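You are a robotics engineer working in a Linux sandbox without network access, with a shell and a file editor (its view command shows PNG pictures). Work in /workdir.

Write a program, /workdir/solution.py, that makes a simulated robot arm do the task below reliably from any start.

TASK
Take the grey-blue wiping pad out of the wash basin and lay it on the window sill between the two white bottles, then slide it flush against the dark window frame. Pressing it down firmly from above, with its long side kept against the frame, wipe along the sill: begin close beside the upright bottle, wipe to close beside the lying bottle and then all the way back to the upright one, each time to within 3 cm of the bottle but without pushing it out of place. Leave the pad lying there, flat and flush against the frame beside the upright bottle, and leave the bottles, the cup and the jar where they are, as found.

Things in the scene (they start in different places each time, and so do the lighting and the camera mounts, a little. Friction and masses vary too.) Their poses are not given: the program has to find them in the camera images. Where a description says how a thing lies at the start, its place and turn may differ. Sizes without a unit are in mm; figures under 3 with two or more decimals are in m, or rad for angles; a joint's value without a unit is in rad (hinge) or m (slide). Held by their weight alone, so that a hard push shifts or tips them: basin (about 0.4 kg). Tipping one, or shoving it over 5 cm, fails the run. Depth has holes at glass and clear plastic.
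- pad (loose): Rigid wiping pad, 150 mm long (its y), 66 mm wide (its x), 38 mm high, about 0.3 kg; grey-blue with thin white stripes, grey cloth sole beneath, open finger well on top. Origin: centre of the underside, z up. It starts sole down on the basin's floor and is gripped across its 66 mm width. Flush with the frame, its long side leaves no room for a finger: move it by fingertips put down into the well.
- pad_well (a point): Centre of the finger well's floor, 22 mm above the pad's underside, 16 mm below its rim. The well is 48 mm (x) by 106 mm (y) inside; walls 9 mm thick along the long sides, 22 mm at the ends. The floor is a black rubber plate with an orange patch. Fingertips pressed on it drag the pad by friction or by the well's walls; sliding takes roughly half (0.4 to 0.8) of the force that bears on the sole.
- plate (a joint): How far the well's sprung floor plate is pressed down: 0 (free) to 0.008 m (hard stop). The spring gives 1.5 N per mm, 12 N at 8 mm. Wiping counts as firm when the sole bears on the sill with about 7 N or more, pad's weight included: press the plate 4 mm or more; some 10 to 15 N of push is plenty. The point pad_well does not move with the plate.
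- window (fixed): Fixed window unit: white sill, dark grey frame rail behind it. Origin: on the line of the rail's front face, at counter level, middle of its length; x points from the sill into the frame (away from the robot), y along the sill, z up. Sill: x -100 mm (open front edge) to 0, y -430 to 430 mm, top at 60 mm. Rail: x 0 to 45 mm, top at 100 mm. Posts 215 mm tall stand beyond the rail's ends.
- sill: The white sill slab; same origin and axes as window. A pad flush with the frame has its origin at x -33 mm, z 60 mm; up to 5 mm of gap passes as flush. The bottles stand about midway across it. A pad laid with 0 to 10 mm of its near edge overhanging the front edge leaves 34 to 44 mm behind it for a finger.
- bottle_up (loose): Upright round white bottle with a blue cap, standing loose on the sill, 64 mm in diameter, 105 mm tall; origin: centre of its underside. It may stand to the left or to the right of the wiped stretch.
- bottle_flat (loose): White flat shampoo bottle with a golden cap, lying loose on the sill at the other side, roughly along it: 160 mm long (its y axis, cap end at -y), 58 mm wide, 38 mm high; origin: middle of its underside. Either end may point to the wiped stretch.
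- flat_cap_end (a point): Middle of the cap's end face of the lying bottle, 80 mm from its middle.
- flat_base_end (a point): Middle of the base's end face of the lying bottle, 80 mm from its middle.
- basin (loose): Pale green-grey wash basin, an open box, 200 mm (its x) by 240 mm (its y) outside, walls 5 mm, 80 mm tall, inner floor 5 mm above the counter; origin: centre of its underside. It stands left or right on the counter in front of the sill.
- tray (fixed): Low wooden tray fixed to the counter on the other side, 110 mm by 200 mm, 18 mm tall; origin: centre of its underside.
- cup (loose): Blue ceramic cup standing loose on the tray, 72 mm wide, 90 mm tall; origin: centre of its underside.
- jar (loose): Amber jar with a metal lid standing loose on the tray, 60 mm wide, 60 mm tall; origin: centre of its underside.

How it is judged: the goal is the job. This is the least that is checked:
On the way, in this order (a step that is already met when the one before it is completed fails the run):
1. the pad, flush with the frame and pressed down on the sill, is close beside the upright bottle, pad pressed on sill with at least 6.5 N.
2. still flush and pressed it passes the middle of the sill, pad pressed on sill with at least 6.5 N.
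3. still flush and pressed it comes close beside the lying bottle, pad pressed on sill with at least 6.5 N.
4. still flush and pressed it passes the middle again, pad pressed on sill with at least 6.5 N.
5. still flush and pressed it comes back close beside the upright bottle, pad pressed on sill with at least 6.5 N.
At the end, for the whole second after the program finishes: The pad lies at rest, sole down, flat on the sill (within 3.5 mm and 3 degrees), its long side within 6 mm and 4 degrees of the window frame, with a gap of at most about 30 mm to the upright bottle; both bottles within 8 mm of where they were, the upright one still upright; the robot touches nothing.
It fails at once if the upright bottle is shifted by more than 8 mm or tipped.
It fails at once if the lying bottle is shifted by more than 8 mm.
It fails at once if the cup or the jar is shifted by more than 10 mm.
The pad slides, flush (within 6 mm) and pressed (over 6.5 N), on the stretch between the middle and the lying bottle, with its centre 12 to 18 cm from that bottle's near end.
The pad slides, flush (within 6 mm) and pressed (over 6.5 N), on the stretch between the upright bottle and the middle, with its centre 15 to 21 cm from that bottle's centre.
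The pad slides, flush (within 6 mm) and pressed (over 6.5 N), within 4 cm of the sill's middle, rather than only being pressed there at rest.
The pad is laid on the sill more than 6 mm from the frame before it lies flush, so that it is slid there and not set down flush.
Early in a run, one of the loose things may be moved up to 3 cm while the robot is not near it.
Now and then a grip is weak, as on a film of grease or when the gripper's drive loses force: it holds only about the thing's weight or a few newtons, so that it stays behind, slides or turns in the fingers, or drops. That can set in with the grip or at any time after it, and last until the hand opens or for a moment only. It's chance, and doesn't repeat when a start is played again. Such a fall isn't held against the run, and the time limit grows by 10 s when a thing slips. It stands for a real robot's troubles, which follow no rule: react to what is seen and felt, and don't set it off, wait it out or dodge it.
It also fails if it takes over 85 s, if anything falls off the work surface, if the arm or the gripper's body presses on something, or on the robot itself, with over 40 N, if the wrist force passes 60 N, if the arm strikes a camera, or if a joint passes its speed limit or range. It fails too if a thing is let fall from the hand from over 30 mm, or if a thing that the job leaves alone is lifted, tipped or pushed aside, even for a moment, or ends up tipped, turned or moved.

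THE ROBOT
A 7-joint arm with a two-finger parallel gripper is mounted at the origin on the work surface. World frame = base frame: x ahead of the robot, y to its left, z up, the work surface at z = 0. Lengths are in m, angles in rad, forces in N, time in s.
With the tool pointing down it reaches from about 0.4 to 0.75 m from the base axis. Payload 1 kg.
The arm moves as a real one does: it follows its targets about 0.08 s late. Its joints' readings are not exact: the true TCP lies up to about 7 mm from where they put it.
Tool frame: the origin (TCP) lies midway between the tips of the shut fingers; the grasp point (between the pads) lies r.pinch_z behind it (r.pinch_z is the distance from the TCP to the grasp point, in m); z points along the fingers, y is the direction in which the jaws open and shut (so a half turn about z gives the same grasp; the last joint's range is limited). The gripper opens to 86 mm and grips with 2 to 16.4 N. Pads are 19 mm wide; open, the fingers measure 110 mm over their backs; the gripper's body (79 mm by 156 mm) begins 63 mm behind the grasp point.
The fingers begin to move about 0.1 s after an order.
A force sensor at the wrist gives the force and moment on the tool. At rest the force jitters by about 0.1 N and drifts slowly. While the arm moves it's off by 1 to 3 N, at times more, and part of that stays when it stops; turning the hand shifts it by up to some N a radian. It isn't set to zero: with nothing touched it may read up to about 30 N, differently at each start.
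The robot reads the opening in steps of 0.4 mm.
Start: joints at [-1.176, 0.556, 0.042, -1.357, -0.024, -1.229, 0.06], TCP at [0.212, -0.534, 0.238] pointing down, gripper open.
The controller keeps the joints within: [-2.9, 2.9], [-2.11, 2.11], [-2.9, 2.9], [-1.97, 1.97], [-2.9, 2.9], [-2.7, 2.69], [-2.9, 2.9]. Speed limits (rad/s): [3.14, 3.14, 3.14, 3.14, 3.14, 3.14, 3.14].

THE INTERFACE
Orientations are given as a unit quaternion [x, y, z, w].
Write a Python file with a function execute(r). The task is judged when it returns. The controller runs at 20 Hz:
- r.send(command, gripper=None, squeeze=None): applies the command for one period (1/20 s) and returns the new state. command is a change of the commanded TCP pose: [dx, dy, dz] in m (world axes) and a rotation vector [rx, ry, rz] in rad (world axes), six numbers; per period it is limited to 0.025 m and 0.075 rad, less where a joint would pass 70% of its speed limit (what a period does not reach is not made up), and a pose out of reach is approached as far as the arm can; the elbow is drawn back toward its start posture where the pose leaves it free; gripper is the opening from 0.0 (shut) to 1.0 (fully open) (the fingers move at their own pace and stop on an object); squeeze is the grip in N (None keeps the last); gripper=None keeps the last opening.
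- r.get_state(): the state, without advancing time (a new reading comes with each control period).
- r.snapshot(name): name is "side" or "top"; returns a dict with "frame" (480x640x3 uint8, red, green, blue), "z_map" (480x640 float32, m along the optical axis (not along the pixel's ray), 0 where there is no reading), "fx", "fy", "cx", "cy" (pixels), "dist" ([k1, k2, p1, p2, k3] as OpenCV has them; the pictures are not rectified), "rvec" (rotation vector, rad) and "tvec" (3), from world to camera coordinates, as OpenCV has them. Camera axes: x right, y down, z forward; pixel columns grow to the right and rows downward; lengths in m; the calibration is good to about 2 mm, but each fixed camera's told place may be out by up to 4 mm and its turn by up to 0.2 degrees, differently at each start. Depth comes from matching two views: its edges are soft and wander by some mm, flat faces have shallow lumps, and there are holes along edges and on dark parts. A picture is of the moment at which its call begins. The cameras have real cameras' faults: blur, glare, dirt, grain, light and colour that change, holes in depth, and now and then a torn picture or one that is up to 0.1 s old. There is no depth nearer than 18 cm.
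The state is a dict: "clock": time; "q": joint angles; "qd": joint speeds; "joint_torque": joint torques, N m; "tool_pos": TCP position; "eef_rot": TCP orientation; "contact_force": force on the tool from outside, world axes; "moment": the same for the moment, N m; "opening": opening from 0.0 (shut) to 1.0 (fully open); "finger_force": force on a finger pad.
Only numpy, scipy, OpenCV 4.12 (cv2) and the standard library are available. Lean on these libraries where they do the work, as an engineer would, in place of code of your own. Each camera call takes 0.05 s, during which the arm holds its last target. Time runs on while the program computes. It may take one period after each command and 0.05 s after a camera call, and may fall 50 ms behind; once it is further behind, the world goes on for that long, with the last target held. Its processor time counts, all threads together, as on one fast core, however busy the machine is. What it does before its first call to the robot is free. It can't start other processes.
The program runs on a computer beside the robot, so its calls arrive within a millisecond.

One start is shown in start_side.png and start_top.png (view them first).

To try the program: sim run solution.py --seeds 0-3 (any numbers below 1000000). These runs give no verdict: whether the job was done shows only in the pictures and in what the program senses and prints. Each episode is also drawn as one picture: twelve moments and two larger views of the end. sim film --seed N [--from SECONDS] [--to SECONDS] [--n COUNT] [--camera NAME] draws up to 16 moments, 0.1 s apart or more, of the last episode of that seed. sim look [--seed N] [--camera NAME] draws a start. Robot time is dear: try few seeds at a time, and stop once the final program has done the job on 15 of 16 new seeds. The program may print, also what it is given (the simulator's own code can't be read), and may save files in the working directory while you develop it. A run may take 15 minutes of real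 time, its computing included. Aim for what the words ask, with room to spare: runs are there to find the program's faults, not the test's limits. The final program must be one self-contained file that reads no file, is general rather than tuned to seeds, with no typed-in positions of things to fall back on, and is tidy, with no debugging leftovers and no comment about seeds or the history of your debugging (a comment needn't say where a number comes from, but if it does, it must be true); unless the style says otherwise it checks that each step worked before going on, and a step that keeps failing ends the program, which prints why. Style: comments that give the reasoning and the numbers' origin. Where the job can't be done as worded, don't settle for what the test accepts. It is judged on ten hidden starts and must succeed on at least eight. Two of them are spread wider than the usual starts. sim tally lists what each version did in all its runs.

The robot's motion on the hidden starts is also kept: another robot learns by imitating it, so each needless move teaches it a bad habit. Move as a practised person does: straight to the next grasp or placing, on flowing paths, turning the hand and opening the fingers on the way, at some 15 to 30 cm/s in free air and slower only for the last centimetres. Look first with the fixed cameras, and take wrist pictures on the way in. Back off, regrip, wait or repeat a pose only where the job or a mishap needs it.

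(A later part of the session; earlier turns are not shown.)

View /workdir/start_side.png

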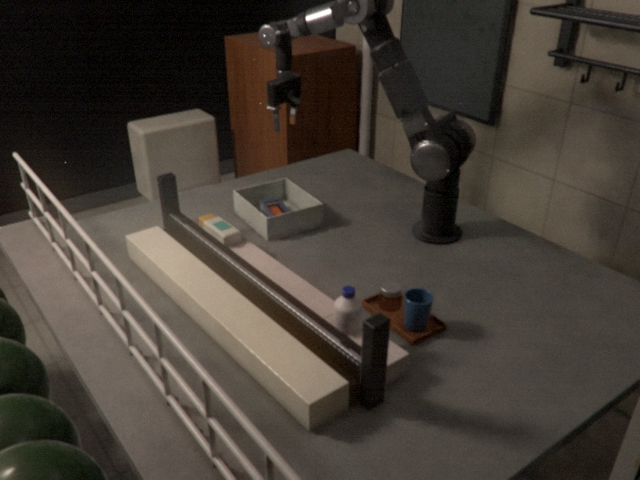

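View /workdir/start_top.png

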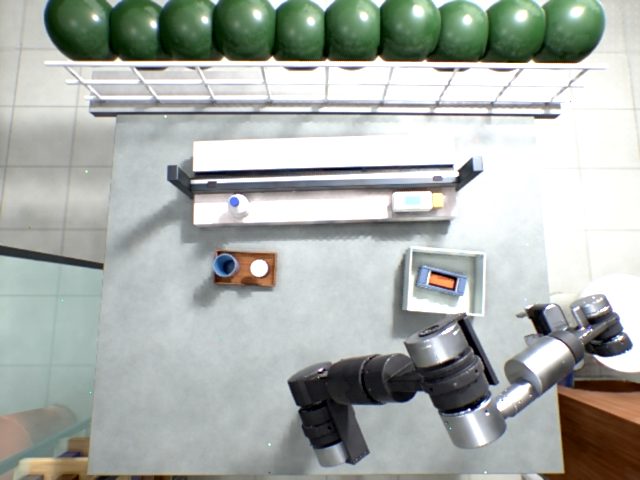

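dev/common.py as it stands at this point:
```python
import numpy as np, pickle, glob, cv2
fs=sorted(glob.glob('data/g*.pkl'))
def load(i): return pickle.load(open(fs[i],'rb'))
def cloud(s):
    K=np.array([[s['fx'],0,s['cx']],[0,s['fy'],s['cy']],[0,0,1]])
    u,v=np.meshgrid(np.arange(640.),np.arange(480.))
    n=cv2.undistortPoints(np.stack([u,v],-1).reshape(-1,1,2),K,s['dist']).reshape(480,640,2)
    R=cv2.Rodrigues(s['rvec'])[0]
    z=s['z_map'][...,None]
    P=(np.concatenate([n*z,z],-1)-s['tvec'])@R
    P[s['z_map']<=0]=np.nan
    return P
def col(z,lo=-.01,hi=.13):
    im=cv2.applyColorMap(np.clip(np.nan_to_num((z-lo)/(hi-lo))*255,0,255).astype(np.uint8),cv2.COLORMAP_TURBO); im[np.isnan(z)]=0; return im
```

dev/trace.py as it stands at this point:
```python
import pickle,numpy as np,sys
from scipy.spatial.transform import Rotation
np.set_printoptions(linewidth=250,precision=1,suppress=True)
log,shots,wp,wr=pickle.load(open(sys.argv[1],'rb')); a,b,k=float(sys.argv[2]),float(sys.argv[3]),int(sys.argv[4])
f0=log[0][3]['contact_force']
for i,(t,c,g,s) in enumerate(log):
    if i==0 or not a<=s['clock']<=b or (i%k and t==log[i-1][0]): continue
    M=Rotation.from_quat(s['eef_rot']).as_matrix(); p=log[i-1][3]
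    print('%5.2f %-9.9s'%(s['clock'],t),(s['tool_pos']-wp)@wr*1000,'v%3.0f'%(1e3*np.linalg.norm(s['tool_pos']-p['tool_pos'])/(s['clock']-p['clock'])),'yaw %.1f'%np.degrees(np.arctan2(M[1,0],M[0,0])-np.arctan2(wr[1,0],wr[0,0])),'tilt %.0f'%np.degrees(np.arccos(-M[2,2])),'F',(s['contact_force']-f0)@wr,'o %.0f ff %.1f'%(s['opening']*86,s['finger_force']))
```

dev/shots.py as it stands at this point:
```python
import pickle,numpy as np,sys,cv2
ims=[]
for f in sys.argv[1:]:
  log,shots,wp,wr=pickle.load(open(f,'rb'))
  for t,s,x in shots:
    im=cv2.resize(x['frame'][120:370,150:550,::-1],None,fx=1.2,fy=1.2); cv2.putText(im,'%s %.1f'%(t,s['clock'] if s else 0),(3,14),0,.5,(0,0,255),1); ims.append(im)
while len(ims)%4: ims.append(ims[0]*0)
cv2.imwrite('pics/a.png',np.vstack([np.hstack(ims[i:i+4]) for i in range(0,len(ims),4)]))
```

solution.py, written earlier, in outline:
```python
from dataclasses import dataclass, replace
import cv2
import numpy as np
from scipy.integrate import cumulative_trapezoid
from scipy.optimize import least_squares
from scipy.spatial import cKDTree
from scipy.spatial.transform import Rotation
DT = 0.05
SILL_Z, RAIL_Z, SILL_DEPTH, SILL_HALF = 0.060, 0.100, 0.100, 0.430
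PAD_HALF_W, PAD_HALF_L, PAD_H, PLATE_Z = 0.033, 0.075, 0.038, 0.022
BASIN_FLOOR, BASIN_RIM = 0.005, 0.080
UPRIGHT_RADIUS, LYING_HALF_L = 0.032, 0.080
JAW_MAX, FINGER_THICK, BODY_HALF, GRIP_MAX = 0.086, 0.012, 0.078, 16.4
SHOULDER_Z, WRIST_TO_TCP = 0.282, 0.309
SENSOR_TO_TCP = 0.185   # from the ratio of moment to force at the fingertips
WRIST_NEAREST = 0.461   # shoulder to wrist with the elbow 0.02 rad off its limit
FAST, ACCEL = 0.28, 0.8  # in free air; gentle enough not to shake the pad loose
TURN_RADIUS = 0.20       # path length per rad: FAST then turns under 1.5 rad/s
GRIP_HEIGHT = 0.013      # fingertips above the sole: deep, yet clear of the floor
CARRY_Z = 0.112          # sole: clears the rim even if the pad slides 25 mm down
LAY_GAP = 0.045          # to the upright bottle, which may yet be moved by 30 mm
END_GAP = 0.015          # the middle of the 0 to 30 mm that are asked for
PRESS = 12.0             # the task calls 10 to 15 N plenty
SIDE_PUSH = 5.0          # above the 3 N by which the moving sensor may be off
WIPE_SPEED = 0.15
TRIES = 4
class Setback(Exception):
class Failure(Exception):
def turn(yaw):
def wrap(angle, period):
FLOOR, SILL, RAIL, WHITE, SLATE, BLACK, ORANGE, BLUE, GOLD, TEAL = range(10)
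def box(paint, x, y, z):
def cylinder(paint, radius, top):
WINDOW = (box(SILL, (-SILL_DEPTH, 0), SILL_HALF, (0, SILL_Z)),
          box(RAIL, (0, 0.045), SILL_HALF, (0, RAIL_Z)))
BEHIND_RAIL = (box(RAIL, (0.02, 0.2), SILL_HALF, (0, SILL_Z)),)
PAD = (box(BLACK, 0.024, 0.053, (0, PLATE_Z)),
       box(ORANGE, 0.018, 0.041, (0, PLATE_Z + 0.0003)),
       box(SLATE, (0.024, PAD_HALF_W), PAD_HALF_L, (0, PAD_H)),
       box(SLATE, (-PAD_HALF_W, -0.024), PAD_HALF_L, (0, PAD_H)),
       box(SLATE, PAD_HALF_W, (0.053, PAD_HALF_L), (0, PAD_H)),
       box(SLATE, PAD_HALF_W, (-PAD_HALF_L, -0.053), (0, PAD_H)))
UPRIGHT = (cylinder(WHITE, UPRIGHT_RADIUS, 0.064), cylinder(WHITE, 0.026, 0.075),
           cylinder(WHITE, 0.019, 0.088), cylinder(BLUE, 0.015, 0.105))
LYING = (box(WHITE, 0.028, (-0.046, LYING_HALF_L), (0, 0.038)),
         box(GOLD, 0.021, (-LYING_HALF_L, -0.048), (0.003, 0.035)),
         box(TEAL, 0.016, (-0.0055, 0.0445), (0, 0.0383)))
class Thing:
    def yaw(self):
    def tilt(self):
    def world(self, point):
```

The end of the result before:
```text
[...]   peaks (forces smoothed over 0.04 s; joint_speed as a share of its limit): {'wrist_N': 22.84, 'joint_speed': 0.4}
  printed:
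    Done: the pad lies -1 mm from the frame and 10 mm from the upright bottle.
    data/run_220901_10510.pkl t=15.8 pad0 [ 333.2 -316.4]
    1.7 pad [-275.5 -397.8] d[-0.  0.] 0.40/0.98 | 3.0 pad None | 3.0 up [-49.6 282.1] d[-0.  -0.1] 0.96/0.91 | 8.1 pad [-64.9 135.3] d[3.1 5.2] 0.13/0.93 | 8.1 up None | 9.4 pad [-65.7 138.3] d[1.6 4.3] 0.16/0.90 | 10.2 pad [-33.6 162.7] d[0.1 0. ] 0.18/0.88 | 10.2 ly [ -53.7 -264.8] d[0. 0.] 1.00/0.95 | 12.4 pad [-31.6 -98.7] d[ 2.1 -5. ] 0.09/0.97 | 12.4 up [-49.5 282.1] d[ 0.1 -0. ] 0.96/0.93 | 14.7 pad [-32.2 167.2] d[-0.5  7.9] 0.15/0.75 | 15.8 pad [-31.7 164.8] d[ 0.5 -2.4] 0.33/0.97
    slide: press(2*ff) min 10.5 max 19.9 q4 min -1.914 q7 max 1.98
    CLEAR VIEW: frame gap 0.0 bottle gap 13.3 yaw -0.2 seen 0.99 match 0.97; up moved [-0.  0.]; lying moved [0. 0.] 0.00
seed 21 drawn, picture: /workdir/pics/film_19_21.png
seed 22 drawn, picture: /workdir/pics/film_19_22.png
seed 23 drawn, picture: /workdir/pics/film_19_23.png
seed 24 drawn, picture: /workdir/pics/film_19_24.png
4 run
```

```bash
cd /workdir; cat > dev/t4.py <<'E'
from common import *
import sys; sys.path.insert(0,'.')
from solution import *
np.set_printoptions(linewidth=250,precision=1,suppress=True)
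class R:
    def snapshot(s,n): return s.shot
def slope(x):
    P=cloud(x).reshape(-1,3); P=P[(abs(P[:,2])<.02)&(P[:,0]>-.1)&(P[:,0]<.85)&(abs(P[:,1])<.65)]; A=np.c_[P[:,:2]-[.26,0],np.ones(len(P))]; k=np.ones(len(P),bool)
    for _ in range(4): c=np.linalg.lstsq(A[k],P[k,2],rcond=None)[0]; k=abs(A@c-P[:,2])<.006
    return c*1e3
BODY=(box(BLACK,.02,.073,(0,.09)),)
for f in sorted(glob.glob('data/run*.pkl')):
    log,shots,wp,wr=pickle.load(open(f,'rb')); r=R(); c=Camera(r); r.shot=shots[0][2]; c.look(); w=c.find_window(); u,l=c.find_bottles(w)
    out=[]
    rel=[s for t,_,_,s in log if t=='lay_pad']
    for t,s,x in shots:
        if t in('confirm_laid','see_pad_under_hand'):
            s=rel[-3] if t=='confirm_laid' else s
            r.shot=x; c.look(); g=c.fit(Thing(PAD,np.r_[s['tool_pos'][:2]+[.005,0],.06],w.rot),[w,u,l],(0,1)); out+=[t[:3],((g.pos-s['tool_pos'])@wr)[:2]*1e3,'%.2f'%g.seen]
    print(f[-9:],slope(shots[0][2]),slope(shots[-1][2]),*out)
log,shots=pickle.load(open('data/exp.pkl','rb')); print(slope(shots[0][2]))
print(np.array([slope(load(i)['top'][0]) for i in range(12)]).T)
E
python3 dev/t4.py; python3 dev/trace.py data/run_220901_10507.pkl 4.2 9 1;  python3 dev/trace.py data/run_220901_10509.pkl 1.9 10.6 2; python3 dev/trace.py data/run_220901_10509.pkl 14.9 16.2 1; python3 dev/shots.py data/run_220901_10509.pkl data/run_220901_10510.pkl
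```

View /workdir/pics/a.png

```text
_7813.pkl [2.3 3.1 1.3] [2.6 3.1 1.3]
_7814.pkl [-0.8 -2.8  9.7] [-0.7 -2.8  9.7] con [7.4 0.7] 0.34 see [-0.6 -0.5] 0.19 see [-2.2 -2.7] 0.27 see [-1.5 -6.3] 0.14 see [-4.6 -3.5] 0.28
10507.pkl [2.3 3.1 1.3] [2.1 3.4 1.3] con [ 8.7 -2.7] 0.12 see [ 7.2 -2.9] 0.09 see [ 8.7 -0.8] 0.10 see [9.7 3.4] 0.19 see [ 6.8 -1.6] 0.08
10508.pkl [ 1.3  0.7 10.8] [ 1.1  1.3 10.7] con [ 6.4 -1.8] 0.23 see [ 4.3 -4.7] 0.09 see [ 5.8 -4.4] 0.09 see [ 6.8 -2.1] 0.17 see [ 4.7 -5.2] 0.08
10509.pkl [ 1.  -0.4  1.6] [ 1.2 -0.4  1.8] con [ 6.1 -2.3] 0.08 see [12.5 -2.3] 0.11 see [12.8 -2. ] 0.11 see [12.9 -6.1] 0.16 see [10.4 -8.1] 0.05 see [11.8 -4.5] 0.18
10510.pkl [-0.7  0.9  4.1] [-0.6  1.5  4.1] con [3.7 3.7] 0.13 see [4.1 5.2] 0.14 see [3. 6.] 0.16 see [3.7 0.5] 0.09 see [3.2 5.6] 0.15
[ 0.6 -2.3 -4.2]
[[-1.1 -0.1 -1.6  0.2  0.1  0.6  3.  -0.5  1.2  1.4  2.3  0.7]
 [ 3.9  1.7 -0.5  0.7 -2.2  0.6 -0.5 -1.1 -3.3 -0.  -0.9  0.8]
 [-0.9 -0.5  7.4 -3.  -4.2 -2.6  4.  -0.3 -2.9  3.3 -4.3  2.4]]
 4.23 reach_for [-239.4  190.4  154.2] v221 yaw 96.6 tilt 0 F [-0.3 -0.7  0.4] o 86 ff 0.0
 4.28 reach_for [-246.1  199.3  153. ] v223 yaw 99.0 tilt 0 F [-0.8 -0.6  0.2] o 86 ff 0.0
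 4.33 reach_for [-252.6  208.   151.8] v219 yaw 101.5 tilt 0 F [-1.5  0.2  0.5] o 86 ff 0.0
 4.38 reach_for [-259.1  216.7  150.5] v217 yaw 104.0 tilt 0 F [-1.5 -1.3  0.3] o 86 ff 0.0
 4.43 reach_for [-265.8  225.2  149. ] v220 yaw 106.4 tilt 0 F [-1.5 -1.4  1.2] o 86 ff 0.0
 4.48 reach_for [-271.1  233.4  146. ] v203 yaw 108.5 tilt 1 F [-1.1 -1.2  0.8] o 86 ff 0.0
 4.53 reach_for [-275.6  239.8  140.6] v191 yaw 110.3 tilt 1 F [-1.2 -1.7  1.7] o 86 ff 0.0
 4.58 reach_for [-279.6  245.5  132.5] v213 yaw 111.7 tilt 0 F [-3.   0.3  2. ] o 86 ff 0.0
 4.63 reach_for [-281.5  248.5  121.9] v224 yaw 112.6 tilt 0 F [-1.7  2.   0.1] o 86 ff 0.0
 4.73 reach_for [-283.2  244.7  103.1] v192 yaw 112.7 tilt 2 F [-1.9 -1.2 -2.4] o 86 ff 0.0
 4.78 reach_for [-280.6  245.4  100.5] v 76 yaw 112.6 tilt 2 F [-0.9 -2.3  3.3] o 86 ff 0.0
 4.83 reach_for [-279.   247.1   92.9] v159 yaw 112.7 tilt 2 F [-0.1 -0.8  1.6] o 86 ff 0.0
 4.88 reach_for [-280.1  245.    83. ] v203 yaw 112.6 tilt 2 F [-1.6 -0.1 -0.1] o 86 ff 0.0
 4.93 reach_for [-280.4  244.2   74.5] v170 yaw 112.6 tilt 3 F [-2.3 -0.7  1. ] o 86 ff 0.0
 4.98 reach_for [-279.7  245.3   66.1] v170 yaw 112.6 tilt 3 F [-0.8 -0.   0.8] o 86 ff 0.0
 5.03 reach_for [-280.4  244.5   58. ] v162 yaw 112.6 tilt 4 F [-1.  -0.3  0.4] o 86 ff 0.0
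 5.08 reach_for [-280.8  243.8   51.9] v124 yaw 112.6 tilt 4 F [-1.1 -0.6 -0.1] o 86 ff 0.0
 5.13 reach_for [-280.9  243.7   48. ] v 78 yaw 112.6 tilt 4 F [-1.2 -0.4 -0.3] o 86 ff 0.0
 5.18 reach_for [-280.3  244.2   45.8] v 46 yaw 112.6 tilt 4 F [-1.5 -0.8 -0.2] o 86 ff 0.0
 5.23 reach_for [-279.6  244.9   44.2] v 38 yaw 112.5 tilt 4 F [-1.7 -1.4  0.1] o 86 ff 0.0
 5.28 reach_for [-279.1  245.4   42.4] v 40 yaw 112.5 tilt 4 F [-1.  -0.9  0.2] o 86 ff 0.0
 5.33 reach_for [-279.4  245.2   40.2] v 43 yaw 112.5 tilt 4 F [-1.4 -1.3  0.2] o 86 ff 0.0
 5.38 reach_for [-279.7  245.    38.2] v 41 yaw 112.4 tilt 4 F [-2.1 -0.4 12.6] o 86 ff 6.3
 5.43 reach_for [-279.5  245.1   38.1] v  5 yaw 112.5 tilt 5 F [-2.8 -0.6 17.9] o 86 ff 8.6
 5.48 recover   [-279.4  245.2   38.4] v  6 yaw 112.5 tilt 4 F [-2.3 -0.6  8.8] o 86 ff 4.2
 5.53 recover   [-279.4  245.2   38.4] v  1 yaw 112.5 tilt 4 F [-2.6 -0.8 11.5] o 86 ff 5.3
 5.58 recover   [-279.4  245.2   38.2] v  3 yaw 112.5 tilt 4 F [-3.  -0.9 13.5] o 86 ff 6.6
 5.63 recover   [-279.4  245.2   38.4] v  3 yaw 112.5 tilt 4 F [-2.7 -1.1 10. ] o 86 ff 4.8
 5.68 recover   [-279.5  245.2   38.7] v  7 yaw 112.6 tilt 4 F [-1.  -0.3  1.2] o 86 ff 0.7
 5.73 recover   [-280.7  243.7   41.8] v 74 yaw 112.5 tilt 5 F [-1.  -0.6 -1.4] o 86 ff 0.0
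 5.78 recover   [-281.1  242.5   49.4] v152 yaw 112.5 tilt 4 F [-0.1 -2.1 -1.5] o 86 ff 0.0
 5.83 recover   [-280.5  243.2   60. ] v213 yaw 112.5 tilt 4 F [ 0.2 -1.7  0.1] o 86 ff 0.0
 5.88 recover   [-280.1  243.8   72.3] v247 yaw 112.5 tilt 3 F [-0.6 -1.4 -1.2] o 86 ff 0.0
 5.93 recover   [-279.7  244.2   86.2] v280 yaw 112.4 tilt 3 F [-2.4 -1.2 -0.4] o 86 ff 0.0
 5.98 recover   [-279.3  244.7  100.9] v294 yaw 112.4 tilt 2 F [-2.1 -1.4  0.6] o 86 ff 0.0
 6.03 recover   [-278.8  245.6  113.9] v261 yaw 112.4 tilt 1 F [-2.3 -1.4  1.3] o 86 ff 0.0
 6.08 recover   [-278.6  245.9  124. ] v202 yaw 112.4 tilt 1 F [-1.9 -0.1  1.7] o 86 ff 0.0
 6.13 recover   [-278.9  245.5  131.6] v152 yaw 112.4 tilt 0 F [-2.2 -0.3  1.8] o 86 ff 0.0
 6.18 recover   [-279.3  245.2  136.8] v104 yaw 112.4 tilt 0 F [-2.5 -0.4  0.8] o 86 ff 0.0
 6.23 recover   [-278.9  245.7  139.4] v 55 yaw 112.5 tilt 0 F [-1.4 -0.9  1. ] o 86 ff 0.0
 6.28 recover   [-279.1  245.7  140.1] v 13 yaw 112.4 tilt 0 F [-1.3 -1.   0.5] o 86 ff 0.0
 6.38 reach_for [-279.7  245.   140. ] v  9 yaw 112.4 tilt 0 F [-1.4 -0.9  0.1] o 86 ff 0.0
 6.43 reach_for [-279.6  244.8  140.3] v  7 yaw 112.4 tilt 0 F [-1.5 -0.8 -0.3] o 86 ff 0.0
 6.48 reach_for [-279.2  244.9  140.7] v 12 yaw 112.3 tilt 0 F [-1.  -0.9  0.5] o 86 ff 0.0
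 6.53 reach_for [-278.8  245.2  140.6] v  9 yaw 112.3 tilt 0 F [-1.3 -1.7  0.5] o 86 ff 0.0
 6.58 reach_for [-277.1  247.1  139.5] v 57 yaw 112.3 tilt 0 F [-0.8 -0.3  1.1] o 86 ff 0.0
 6.63 reach_for [-275.1  249.8  135. ] v113 yaw 112.3 tilt 1 F [-0.7 -0.1  1.4] o 86 ff 0.0
 6.68 reach_for [-275.4  249.9  125.8] v184 yaw 112.3 tilt 0 F [-1.3 -0.7  1.4] o 86 ff 0.0
 6.78 reach_for [-278.5  246.4  107.2] v191 yaw 112.3 tilt 1 F [-2.2 -1.6 -1.8] o 86 ff 0.0
 6.83 reach_for [-278.   246.7  103.8] v 70 yaw 112.3 tilt 1 F [-2. -2.  2.] o 86 ff 0.0
 6.88 reach_for [-276.7  248.7   95.9] v163 yaw 112.4 tilt 1 F [0.5 1.8 1. ] o 86 ff 0.0
 6.93 reach_for [-278.1  246.5   85.9] v208 yaw 112.4 tilt 2 F [-1.4 -0.8 -1. ] o 86 ff 0.0
 6.98 reach_for [-278.6  245.8   76.9] v179 yaw 112.4 tilt 3 F [-1.4 -0.7 -0.9] o 86 ff 0.0
 7.03 reach_for [-278.2  246.9   68.3] v174 yaw 112.5 tilt 3 F [-0.2  0.5 -0.8] o 86 ff 0.0
 7.08 reach_for [-278.5  246.1   60.3] v163 yaw 112.4 tilt 3 F [-1.9 -1.4 -1.6] o 86 ff 0.0
 7.13 reach_for [-278.4  244.7   54. ] v129 yaw 112.4 tilt 4 F [-1.3 -0.7 -1.3] o 86 ff 0.0
 7.18 reach_for [-278.3  243.6   49.8] v 86 yaw 112.3 tilt 4 F [-1.2 -0.8 -0.3] o 86 ff 0.0
 7.23 reach_for [-278.4  243.1   47.4] v 49 yaw 112.3 tilt 4 F [-0.9 -0.9 -0.1] o 86 ff 0.0
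 7.28 reach_for [-278.8  243.5   45.7] v 36 yaw 112.3 tilt 4 F [-1.2 -1.2 -0.3] o 86 ff 0.0
 7.33 reach_for [-279.   244.3   43.8] v 43 yaw 112.3 tilt 4 F [-0.7 -1.2  0.1] o 86 ff 0.0
 7.38 reach_for [-279.5  244.2   41.6] v 45 yaw 112.4 tilt 4 F [-1.1 -1.4  0.9] o 86 ff 0.0
 7.43 reach_for [-279.8  243.8   39.1] v 50 yaw 112.3 tilt 4 F [-1.4 -1.4 -0. ] o 86 ff 0.0
 7.48 reach_for [-279.8  243.7   37.9] v 23 yaw 112.3 tilt 4 F [-2.3 -0.1 16.7] o 86 ff 8.3
 7.53 reach_for [-280.   243.6   37.7] v  8 yaw 112.3 tilt 4 F [-2.6 -0.3 24.9] o 86 ff 12.0
 7.58 reach_for [-280.   243.6   38.1] v  8 yaw 112.3 tilt 4 F [0.4 1.  6.1] o 86 ff 2.8
 7.63 reach_for [-282.   240.7   39.5] v 75 yaw 112.3 tilt 5 F [-1.6 -1.6  0.8] o 86 ff 0.0
 7.68 reach_for [-284.   239.2   39.8] v 50 yaw 112.3 tilt 5 F [-0.9 -1.3  0.7] o 86 ff 0.0
 7.73 reach_for [-286.3  238.8   39.8] v 47 yaw 112.3 tilt 6 F [-0.6 -0.3 -0.1] o 86 ff 0.0
 7.78 reach_for [-289.3  237.6   40.2] v 65 yaw 112.4 tilt 6 F [-2.1 -1.5  1. ] o 86 ff 0.0
 7.83 reach_for [-289.3  238.6   40.3] v 19 yaw 112.4 tilt 6 F [-1.  -0.4  0.6] o 86 ff 0.0
 7.88 reach_for [-289.   238.6   40.3] v  7 yaw 112.4 tilt 6 F [-1.2 -0.7  0.2] o 86 ff 0.0
 7.93 reach_for [-288.3  238.7   40.2] v 14 yaw 112.3 tilt 6 F [-1.4 -1.7  0.9] o 86 ff 0.0
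 7.98 reach_for [-287.   240.9   38.7] v 60 yaw 112.4 tilt 6 F [-1.3 -0.1  0.8] o 86 ff 0.0
 8.03 reach_for [-286.2  242.1   36.2] v 58 yaw 112.4 tilt 6 F [-1.3 -1.1  0.7] o 86 ff 0.0
 8.08 reach_for [-285.7  241.9   32.7] v 72 yaw 112.3 tilt 6 F [-0.8 -1.1  0.1] o 86 ff 0.0
 8.13 reach_for [-285.6  241.7   27.9] v 95 yaw 112.3 tilt 6 F [-1.4 -0.5  0.1] o 86 ff 0.0
 8.18 reach_for [-286.4  241.2   23.6] v 87 yaw 112.3 tilt 6 F [-0.8 -1.1 -0.2] o 86 ff 0.0
 8.23 grip_pad  [-286.8  241.    21.6] v 43 yaw 112.2 tilt 6 F [-1.5 -1.2 -0.5] o 86 ff 0.0
 8.28 grip_pad  [-286.2  241.3   21.5] v 14 yaw 112.2 tilt 6 F [-0.9 -1.  -0. ] o 86 ff 0.0
 8.33 grip_pad  [-285.9  241.5   21.7] v  9 yaw 112.3 tilt 6 F [-1.  -1.1  0.5] o 82 ff 0.0
 8.38 grip_pad  [-287.1  241.1   21.5] v 26 yaw 112.3 tilt 6 F [-2.8 -1.6  1.4] o 75 ff 0.5
 8.43 grip_pad  [-287.5  240.9   21.3] v 10 yaw 112.3 tilt 6 F [-1.8 -2.6  1. ] o 67 ff 16.3
 8.53 lay_pad   [-286.3  242.1   21.5] v 17 yaw 112.3 tilt 6 F [-1.2 -1.  -1.2] o 67 ff 16.2
 8.58 lay_pad   [-286.5  242.1   21.4] v  5 yaw 112.4 tilt 6 F [-1.3 -1.1 -0.8] o 67 ff 16.2
 8.63 lay_pad   [-286.9  241.8   21.7] v 11 yaw 112.4 tilt 6 F [-1.  -0.7 -3.9] o 67 ff 16.2
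 8.68 lay_pad   [-287.4  240.9   24.3] v 57 yaw 112.4 tilt 6 F [ 0.3 -1.1 -2.1] o 66 ff 16.7
 8.73 lay_pad   [-288.7  240.6   30.7] v130 yaw 112.4 tilt 6 F [-1.6 -1.6 -4.6] o 66 ff 16.4
 8.78 lay_pad   [-290.1  241.6   39.1] v173 yaw 112.5 tilt 6 F [-2.2 -0.7 -5.5] o 66 ff 16.4
 8.83 lay_pad   [-290.4  243.1   49.9] v218 yaw 112.6 tilt 6 F [-1.9 -1.2 -4.3] o 66 ff 16.4
 8.88 lay_pad   [-290.   243.7   62.7] v255 yaw 112.6 tilt 5 F [-2.3 -1.  -3.3] o 66 ff 16.4
 8.93 lay_pad   [-289.1  243.4   76.9] v285 yaw 112.5 tilt 5 F [-0.8 -1.6 -2.6] o 66 ff 16.4
 8.98 lay_pad   [-288.5  243.    91.8] v299 yaw 112.5 tilt 4 F [-1.2 -0.8 -1.5] o 66 ff 16.4
 1.93 reach_for [-283.4 -256.4  164.4] v250 yaw -105.1 tilt 1 F [-0.5 -2.  -0.7] o 86 ff 0.0
 2.02 reach_for [-272.5 -234.1  158.4] v258 yaw -108.4 tilt 1 F [-0.1 -3.2 -0.3] o 86 ff 0.0
 2.12 reach_for [-261.9 -213.4  149.1] v245 yaw -111.0 tilt 1 F [-0.6 -1.9  0.7] o 86 ff 0.0
 2.23 reach_for [-256.1 -202.   131.7] v219 yaw -112.6 tilt 1 F [ 0.5 -2.1  1.2] o 86 ff 0.0
 2.38 reach_for [-260.4 -198.9  102.4] v183 yaw -113.6 tilt 0 F [-2.1 -1.7 -2.3] o 86 ff 0.0
 2.48 reach_for [-255.9 -202.3   92. ] v168 yaw -113.5 tilt 0 F [ 3.  -2.7  0.8] o 86 ff 0.0
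 2.58 reach_for [-260.4 -203.1   73.2] v175 yaw -113.8 tilt 1 F [-0.4 -2.4 -0.4] o 86 ff 0.0
 2.67 reach_for [-259.6 -201.8   57.1] v165 yaw -113.7 tilt 2 F [-0.4 -1.9 -0.7] o 86 ff 0.0
 2.77 reach_for [-259.  -201.4   47.8] v 70 yaw -113.6 tilt 2 F [ 0.6 -2.4 -0.4] o 86 ff 0.0
 2.88 reach_for [-258.9 -200.7   43.7] v 39 yaw -113.6 tilt 2 F [-0.  -2.7  0.1] o 86 ff 0.0
 2.98 reach_for [-258.9 -200.6   39.3] v 46 yaw -113.6 tilt 2 F [-0.1 -2.5 -0.2] o 86 ff 0.0
 3.08 reach_for [-259.4 -200.3   34.5] v 48 yaw -113.6 tilt 3 F [ 0.2 -2.3  0.5] o 86 ff 0.0
 3.17 reach_for [-259.4 -200.3   28.9] v 63 yaw -113.6 tilt 3 F [-0.4 -2.3  0.4] o 86 ff 0.0
 3.27 reach_for [-260.  -199.9   20.9] v 86 yaw -113.6 tilt 3 F [-0.4 -2.9 -0.4] o 86 ff 0.0
 3.38 grip_pad  [-260.7 -199.6   17.2] v 13 yaw -113.6 tilt 3 F [-0.6 -2.3 -0.5] o 86 ff 0.0
 3.48 grip_pad  [-260.  -199.8   17.7] v  5 yaw -113.6 tilt 3 F [ 0.2 -2.4  0.2] o 82 ff 0.0
 3.58 grip_pad  [-261.6 -199.4   17.4] v 10 yaw -113.6 tilt 3 F [-1.3 -1.9 -1.4] o 67 ff 17.0
 3.67 lay_pad   [-260.1 -199.7   17.6] v 15 yaw -113.6 tilt 3 F [ 0.  -3.  -2.9] o 67 ff 16.2
 3.73 lay_pad   [-260.8 -199.3   17.5] v 16 yaw -113.6 tilt 3 F [-0.5 -2.4 -1.6] o 67 ff 16.1
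 3.83 lay_pad   [-262.7 -197.6   21. ] v 75 yaw -113.7 tilt 4 F [-0.3 -2.8 -5.1] o 67 ff 16.2
 3.92 lay_pad   [-262.4 -196.3   36.5] v186 yaw -113.7 tilt 3 F [-1.3 -2.3 -4.7] o 67 ff 16.2
 4.03 lay_pad   [-259.9 -198.1   60.7] v259 yaw -113.6 tilt 2 F [-0.3 -3.5 -3.9] o 67 ff 16.2
 4.12 lay_pad   [-259.5 -199.    89.7] v293 yaw -113.7 tilt 1 F [-0.8 -1.9 -1.6] o 67 ff 16.2
 4.22 lay_pad   [-257.1 -196.9  113.2] v213 yaw -113.5 tilt 0 F [-1.3 -2.6 -1.5] o 67 ff 16.2
 4.33 lay_pad   [-250.3 -185.5  123.4] v175 yaw -112.9 tilt 0 F [-0.4 -4.  -2.9] o 67 ff 16.2
 4.42 lay_pad   [-241.1 -167.3  125.3] v220 yaw -111.8 tilt 0 F [-1.6 -4.2 -4.4] o 67 ff 16.2
 4.53 lay_pad   [-227.3 -141.2  126. ] v315 yaw -110.2 tilt 0 F [-0.8 -2.6 -2.8] o 67 ff 16.2
 4.62 lay_pad   [-212.7 -115.5  124.8] v282 yaw -108.5 tilt 0 F [-0.2 -2.3 -4. ] o 67 ff 16.2
 4.72 lay_pad   [-200.5  -91.4  123.4] v272 yaw -106.9 tilt 0 F [ 0.1 -1.1 -3.2] o 67 ff 16.2
 4.83 lay_pad   [-187.5  -67.1  122.2] v276 yaw -105.3 tilt 0 F [-0.5 -1.3 -4. ] o 67 ff 16.2
 4.92 lay_pad   [-174.6  -42.9  121.1] v273 yaw -103.7 tilt 0 F [-1.  -2.5 -2.9] o 67 ff 16.2
 5.03 lay_pad   [-161.8  -18.7  120.1] v274 yaw -102.1 tilt 0 F [ 0.9 -0.9 -2.7] o 67 ff 16.2
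 5.12 lay_pad   [-148.9    5.5  119.1] v274 yaw -100.5 tilt 0 F [-0.6 -1.3 -2.5] o 67 ff 16.2
 5.22 lay_pad   [-136.    29.7  118.2] v274 yaw -98.9 tilt 0 F [ 1.  -1.8 -4.2] o 67 ff 16.2
 5.33 lay_pad   [-123.2   54.   117.3] v275 yaw -97.3 tilt 0 F [-0.4 -2.3 -3.1] o 67 ff 16.2
 5.42 lay_pad   [-110.4   78.2  116.5] v274 yaw -95.7 tilt 0 F [ 0.9 -2.5 -3.6] o 67 ff 16.2
 5.53 lay_pad   [-97.5 102.5 115.6] v275 yaw -94.1 tilt 0 F [-0.4 -1.5 -3.8] o 67 ff 16.2
 5.62 lay_pad   [-84.6 126.7 114.7] v275 yaw -92.5 tilt 0 F [-0.6 -1.2 -4.4] o 67 ff 16.2
 5.72 lay_pad   [-72.8 149.  111.8] v240 yaw -91.1 tilt 0 F [ 0.2 -0.4 -1.8] o 67 ff 16.2
 5.83 lay_pad   [-67.9 160.7 101.9] v142 yaw -90.2 tilt 0 F [ 0.4  0.2 -2.7] o 67 ff 16.2
 5.92 lay_pad   [-66.9 160.2  88.4] v127 yaw -90.2 tilt 0 F [-1.2 -1.5 -3.6] o 67 ff 16.2
 6.03 lay_pad   [-64.3 159.1  81. ] v 68 yaw -90.2 tilt 0 F [ 0.3 -1.7 -3.1] o 67 ff 16.2
 6.12 lay_pad   [-66.9 160.9  76.2] v 44 yaw -90.0 tilt 0 F [-0.8 -0.8 -3.7] o 67 ff 16.2
 6.22 lay_pad   [-65.5 159.1  75.4] v 31 yaw -90.1 tilt 0 F [ 0.5 -1.9 -3.3] o 67 ff 16.2
 6.33 lay_pad   [-66.  159.8  73.2] v 35 yaw -90.1 tilt 0 F [ 0.6 -1.   4.7] o 67 ff 16.0
 6.42 lay_pad   [-65.9 159.9  73.2] v  3 yaw -90.1 tilt 0 F [-0.6 -0.4  5.5] o 67 ff 16.0
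 6.53 lay_pad   [-65.8 159.7  72.5] v 14 yaw -90.0 tilt 0 F [-0.1 -1.8  0.8] o 71 ff 0.0
 6.62 enter_wel [-66.9 159.7  71.3] v  7 yaw -90.0 tilt 0 F [ 0.2 -1.8 -0.3] o 77 ff 0.0
 6.72 enter_wel [-67.3 160.7  72.8] v 21 yaw -90.0 tilt 0 F [ 0.9 -1.  -0. ] o 78 ff 0.0
 6.83 enter_wel [-69.8 160.3  80.9] v124 yaw -90.0 tilt 1 F [-1.1 -1.9 -1.4] o 78 ff 0.0
 6.92 enter_wel [-66.3 162.  103.3] v242 yaw -89.8 tilt 0 F [ 0.6 -1.4  1. ] o 78 ff 0.0
 7.03 enter_wel [-63.4 162.8 118. ] v105 yaw -87.6 tilt 0 F [ 0.6 -1.1  1.7] o 78 ff 0.0
 7.12 enter_wel [-62.7 162.3 118.5] v 19 yaw -82.9 tilt 0 F [ 1.2 -0.9  0.1] o 74 ff 0.0
 7.22 enter_wel [-64.4 161.4 117.1] v 20 yaw -76.1 tilt 0 F [ 0.4 -0.1 -0.1] o 61 ff 0.0
 7.33 enter_wel [-65.  160.7 116.6] v 11 yaw -68.2 tilt 0 F [ 0.3 -0.9  0.4] o 59 ff 0.0
 7.42 enter_wel [-65.3 160.1 116.5] v  7 yaw -60.2 tilt 0 F [ 0.8  1.1 -1.1] o 58 ff 0.0
 7.53 enter_wel [-65.7 159.9 116.4] v  5 yaw -52.2 tilt 0 F [ 0.   0.7 -0.7] o 58 ff 0.0
 7.62 enter_wel [-66.1 159.7 116.4] v  4 yaw -44.2 tilt 0 F [0.8 1.4 0. ] o 58 ff 0.0
 7.72 enter_wel [-66.5 159.5 116.3] v  4 yaw -36.2 tilt 0 F [-0.4  1.6 -0.1] o 58 ff 0.0
 7.83 enter_wel [-66.8 159.4 116.3] v  4 yaw -28.2 tilt 0 F [-1.1  1.5 -0.3] o 58 ff 0.0
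 7.92 enter_wel [-67.  159.3 116.2] v  3 yaw -20.2 tilt 0 F [-1.9  1.7  0.4] o 58 ff 0.0
 8.07 enter_wel [-67.3 158.7 116.2] v  6 yaw -11.2 tilt 0 F [-1.4  1.6 -0.4] o 58 ff 0.0
 8.18 enter_wel [-67.5 159.3 116.2] v  8 yaw -5.8 tilt 0 F [-2.   2.2 -0.3] o 58 ff 0.0
 8.28 enter_wel [-67.1 159.1 115.7] v 13 yaw -1.8 tilt 0 F [-2.5  2.   0.3] o 58 ff 0.0
 8.38 enter_wel [-65.1 160.7 112.8] v 55 yaw -0.2 tilt 1 F [-2.1  2.2  0.6] o 58 ff 0.0
 8.47 enter_wel [-67.2 159.2 102.6] v122 yaw 0.1 tilt 0 F [-3.2  2.1 -0.2] o 58 ff 0.0
 8.57 enter_wel [-68.5 156.9  94.1] v 79 yaw -0.1 tilt 0 F [-2.7  1.4 -0.4] o 58 ff 0.0
 8.68 enter_wel [-69.3 157.6  87.5] v 64 yaw -0.1 tilt 0 F [-2.3  2.5 -0.9] o 58 ff 0.0
 8.78 enter_wel [-71.1 158.3  85.4] v 16 yaw 0.0 tilt 0 F [-2.8  2.3 -0.2] o 58 ff 0.0
 8.88 enter_wel [-72.  157.9  85.3] v 18 yaw 0.0 tilt 0 F [-2.6  2.3  0. ] o 69 ff 0.0
 8.97 press     [-72.  158.7  85.1] v 15 yaw 0.1 tilt 0 F [-2.2  2.1 -0.2] o 83 ff 0.1
 9.07 press     [-70.4 159.2  83.2] v 37 yaw 0.1 tilt 0 F [-2.2  3.4  1. ] o 86 ff 0.5
 9.18 press     [-70.5 159.   78.7] v 44 yaw 0.0 tilt 0 F [-3.   3.6  2.4] o 86 ff 1.4
 9.28 press     [-70.3 158.9  76. ] v 26 yaw -0.0 tilt 0 F [-4.6  3.6  7. ] o 86 ff 3.5
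 9.47 slide     [-70.3 159.   73.6] v  6 yaw 0.0 tilt 0 F [-5.8  3.1  8.3] o 86 ff 5.1
 9.57 slide     [-64.5 159.5  73.5] v 82 yaw -0.1 tilt 0 F [-5.1  1.5  8.6] o 86 ff 4.6
 9.68 slide     [-56.9 164.1  73.3] v 95 yaw -0.1 tilt 0 F [-4.6 -0.6  8.2] o 86 ff 4.6
 9.78 slide     [-50.  175.3  73. ] v139 yaw -0.1 tilt 0 F [-2.9  0.5  9.8] o 86 ff 4.7
 9.88 slide     [-46.7 184.4  72.5] v 74 yaw -0.2 tilt 0 F [-4.8 -0.9 10.4] o 86 ff 5.1
 9.97 slide     [-45.5 187.5  71.6] v 32 yaw -0.3 tilt 0 F [-7.6 -0.8 11.8] o 86 ff 6.1
10.07 slide     [-44.8 188.   71.6] v  6 yaw 0.0 tilt 1 F [-11.2  -3.4  15.1] o 86 ff 7.7
10.18 slide     [-44.5 188.8  71.6] v  8 yaw 0.2 tilt 1 F [-12.5  -4.8  16.5] o 86 ff 8.2
10.28 slide     [-44.5 192.4  71.6] v 45 yaw 0.3 tilt 1 F [-9.7 -3.  13.1] o 86 ff 6.5
10.43 slide     [-44.5 196.3  71.8] v  2 yaw 0.3 tilt 1 F [-8.4 -0.1 11.2] o 86 ff 5.6
10.53 slide     [-44.4 196.3  71.6] v  1 yaw 0.4 tilt 0 F [-9.1  1.9 13.2] o 86 ff 6.6
14.93 slide     [-44.  187.5  71.5] v 49 yaw 0.1 tilt 1 F [-8.1 -2.1 12. ] o 86 ff 5.9
14.97 slide     [-44.  189.4  71.6] v 37 yaw 0.1 tilt 1 F [-8.  -2.7 11.5] o 86 ff 5.9
15.03 slide     [-44.  190.7  71.6] v 28 yaw 0.1 tilt 1 F [-8.3 -2.4 11.4] o 86 ff 5.9
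15.07 slide     [-44.  191.7  71.6] v 19 yaw 0.1 tilt 1 F [-8.  -2.2 11.7] o 86 ff 5.9
15.18 let_go    [-44.  192.8  71.6] v 11 yaw 0.1 tilt 1 F [-8.2 -2.1 11.5] o 86 ff 5.9
15.22 let_go    [-44.1 192.8  71.5] v  1 yaw 0.1 tilt 1 F [-8.1 -1.5 11.7] o 86 ff 5.9
15.28 let_go    [-44.  192.8  71.6] v  1 yaw 0.2 tilt 1 F [-8.5 -1.3 11.7] o 86 ff 6.0
15.32 let_go    [-44.  192.8  71.5] v  1 yaw 0.2 tilt 1 F [-8.7  0.1 12.9] o 86 ff 6.4
15.38 let_go    [-44.  192.7  71.5] v  1 yaw 0.3 tilt 0 F [-9.7  1.6 14.3] o 86 ff 7.1
15.43 let_go    [-44.  192.7  71.5] v  1 yaw 0.3 tilt 0 F [-9.8  2.3 15.6] o 86 ff 7.7
15.47 let_go    [-44.  192.7  71.5] v  0 yaw 0.3 tilt 0 F [-9.8  2.2 15.3] o 86 ff 7.6
15.53 let_go    [-44.  192.7  71.6] v  3 yaw 0.3 tilt 0 F [-7.5  2.3 10.8] o 86 ff 5.6
15.57 let_go    [-44.1 192.7  72.8] v 23 yaw 0.3 tilt 0 F [-6.3  3.1  9.1] o 86 ff 4.7
15.62 let_go    [-44.1 192.7  74.6] v 37 yaw 0.3 tilt 0 F [-5.3  2.9  6.9] o 86 ff 3.4
15.68 let_go    [-44.2 192.6  76.1] v 29 yaw 0.3 tilt 0 F [-4.   3.2  4.4] o 86 ff 2.3
15.72 let_go    [-44.4 192.6  77.6] v 30 yaw 0.1 tilt 0 F [-3.   3.5  2.3] o 86 ff 1.2
15.78 let_go    [-44.9 192.1  79.4] v 40 yaw 0.2 tilt 0 F [-2.   2.9 -0.2] o 86 ff 0.3
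15.82 let_go    [-46.2 191.6  81.7] v 52 yaw 0.1 tilt 1 F [-3.   3.  -1.2] o 86 ff 0.3
15.88 let_go    [-46.7 191.1  85.5] v 77 yaw 0.1 tilt 1 F [-2.5  2.5 -1.2] o 86 ff 0.3
15.93 let_go    [-46.5 190.6  92.1] v133 yaw 0.0 tilt 1 F [-3.4  2.2 -1. ] o 82 ff 0.0
15.97 let_go    [-45.5 190.4 101.4] v188 yaw -0.0 tilt 1 F [-3.2  3.1 -1. ] o 75 ff 0.0
16.02 let_go    [-44.4 190.3 112.5] v223 yaw -0.1 tilt 0 F [-2.6  2.1 -1.2] o 72 ff 0.0
16.07 let_go    [-43.4 190.3 123.7] v225 yaw -0.1 tilt 0 F [-3.1  1.2  0.7] o 71 ff 0.0
16.12 let_go    [-42.3 190.6 133.3] v193 yaw -0.1 tilt 0 F [-1.7  1.6  1.6] o 70 ff 0.0
16.18 let_go    [-41.9 190.8 139.7] v129 yaw -0.1 tilt 0 F [-2.   2.2  0.5] o 70 ff 0.0
```

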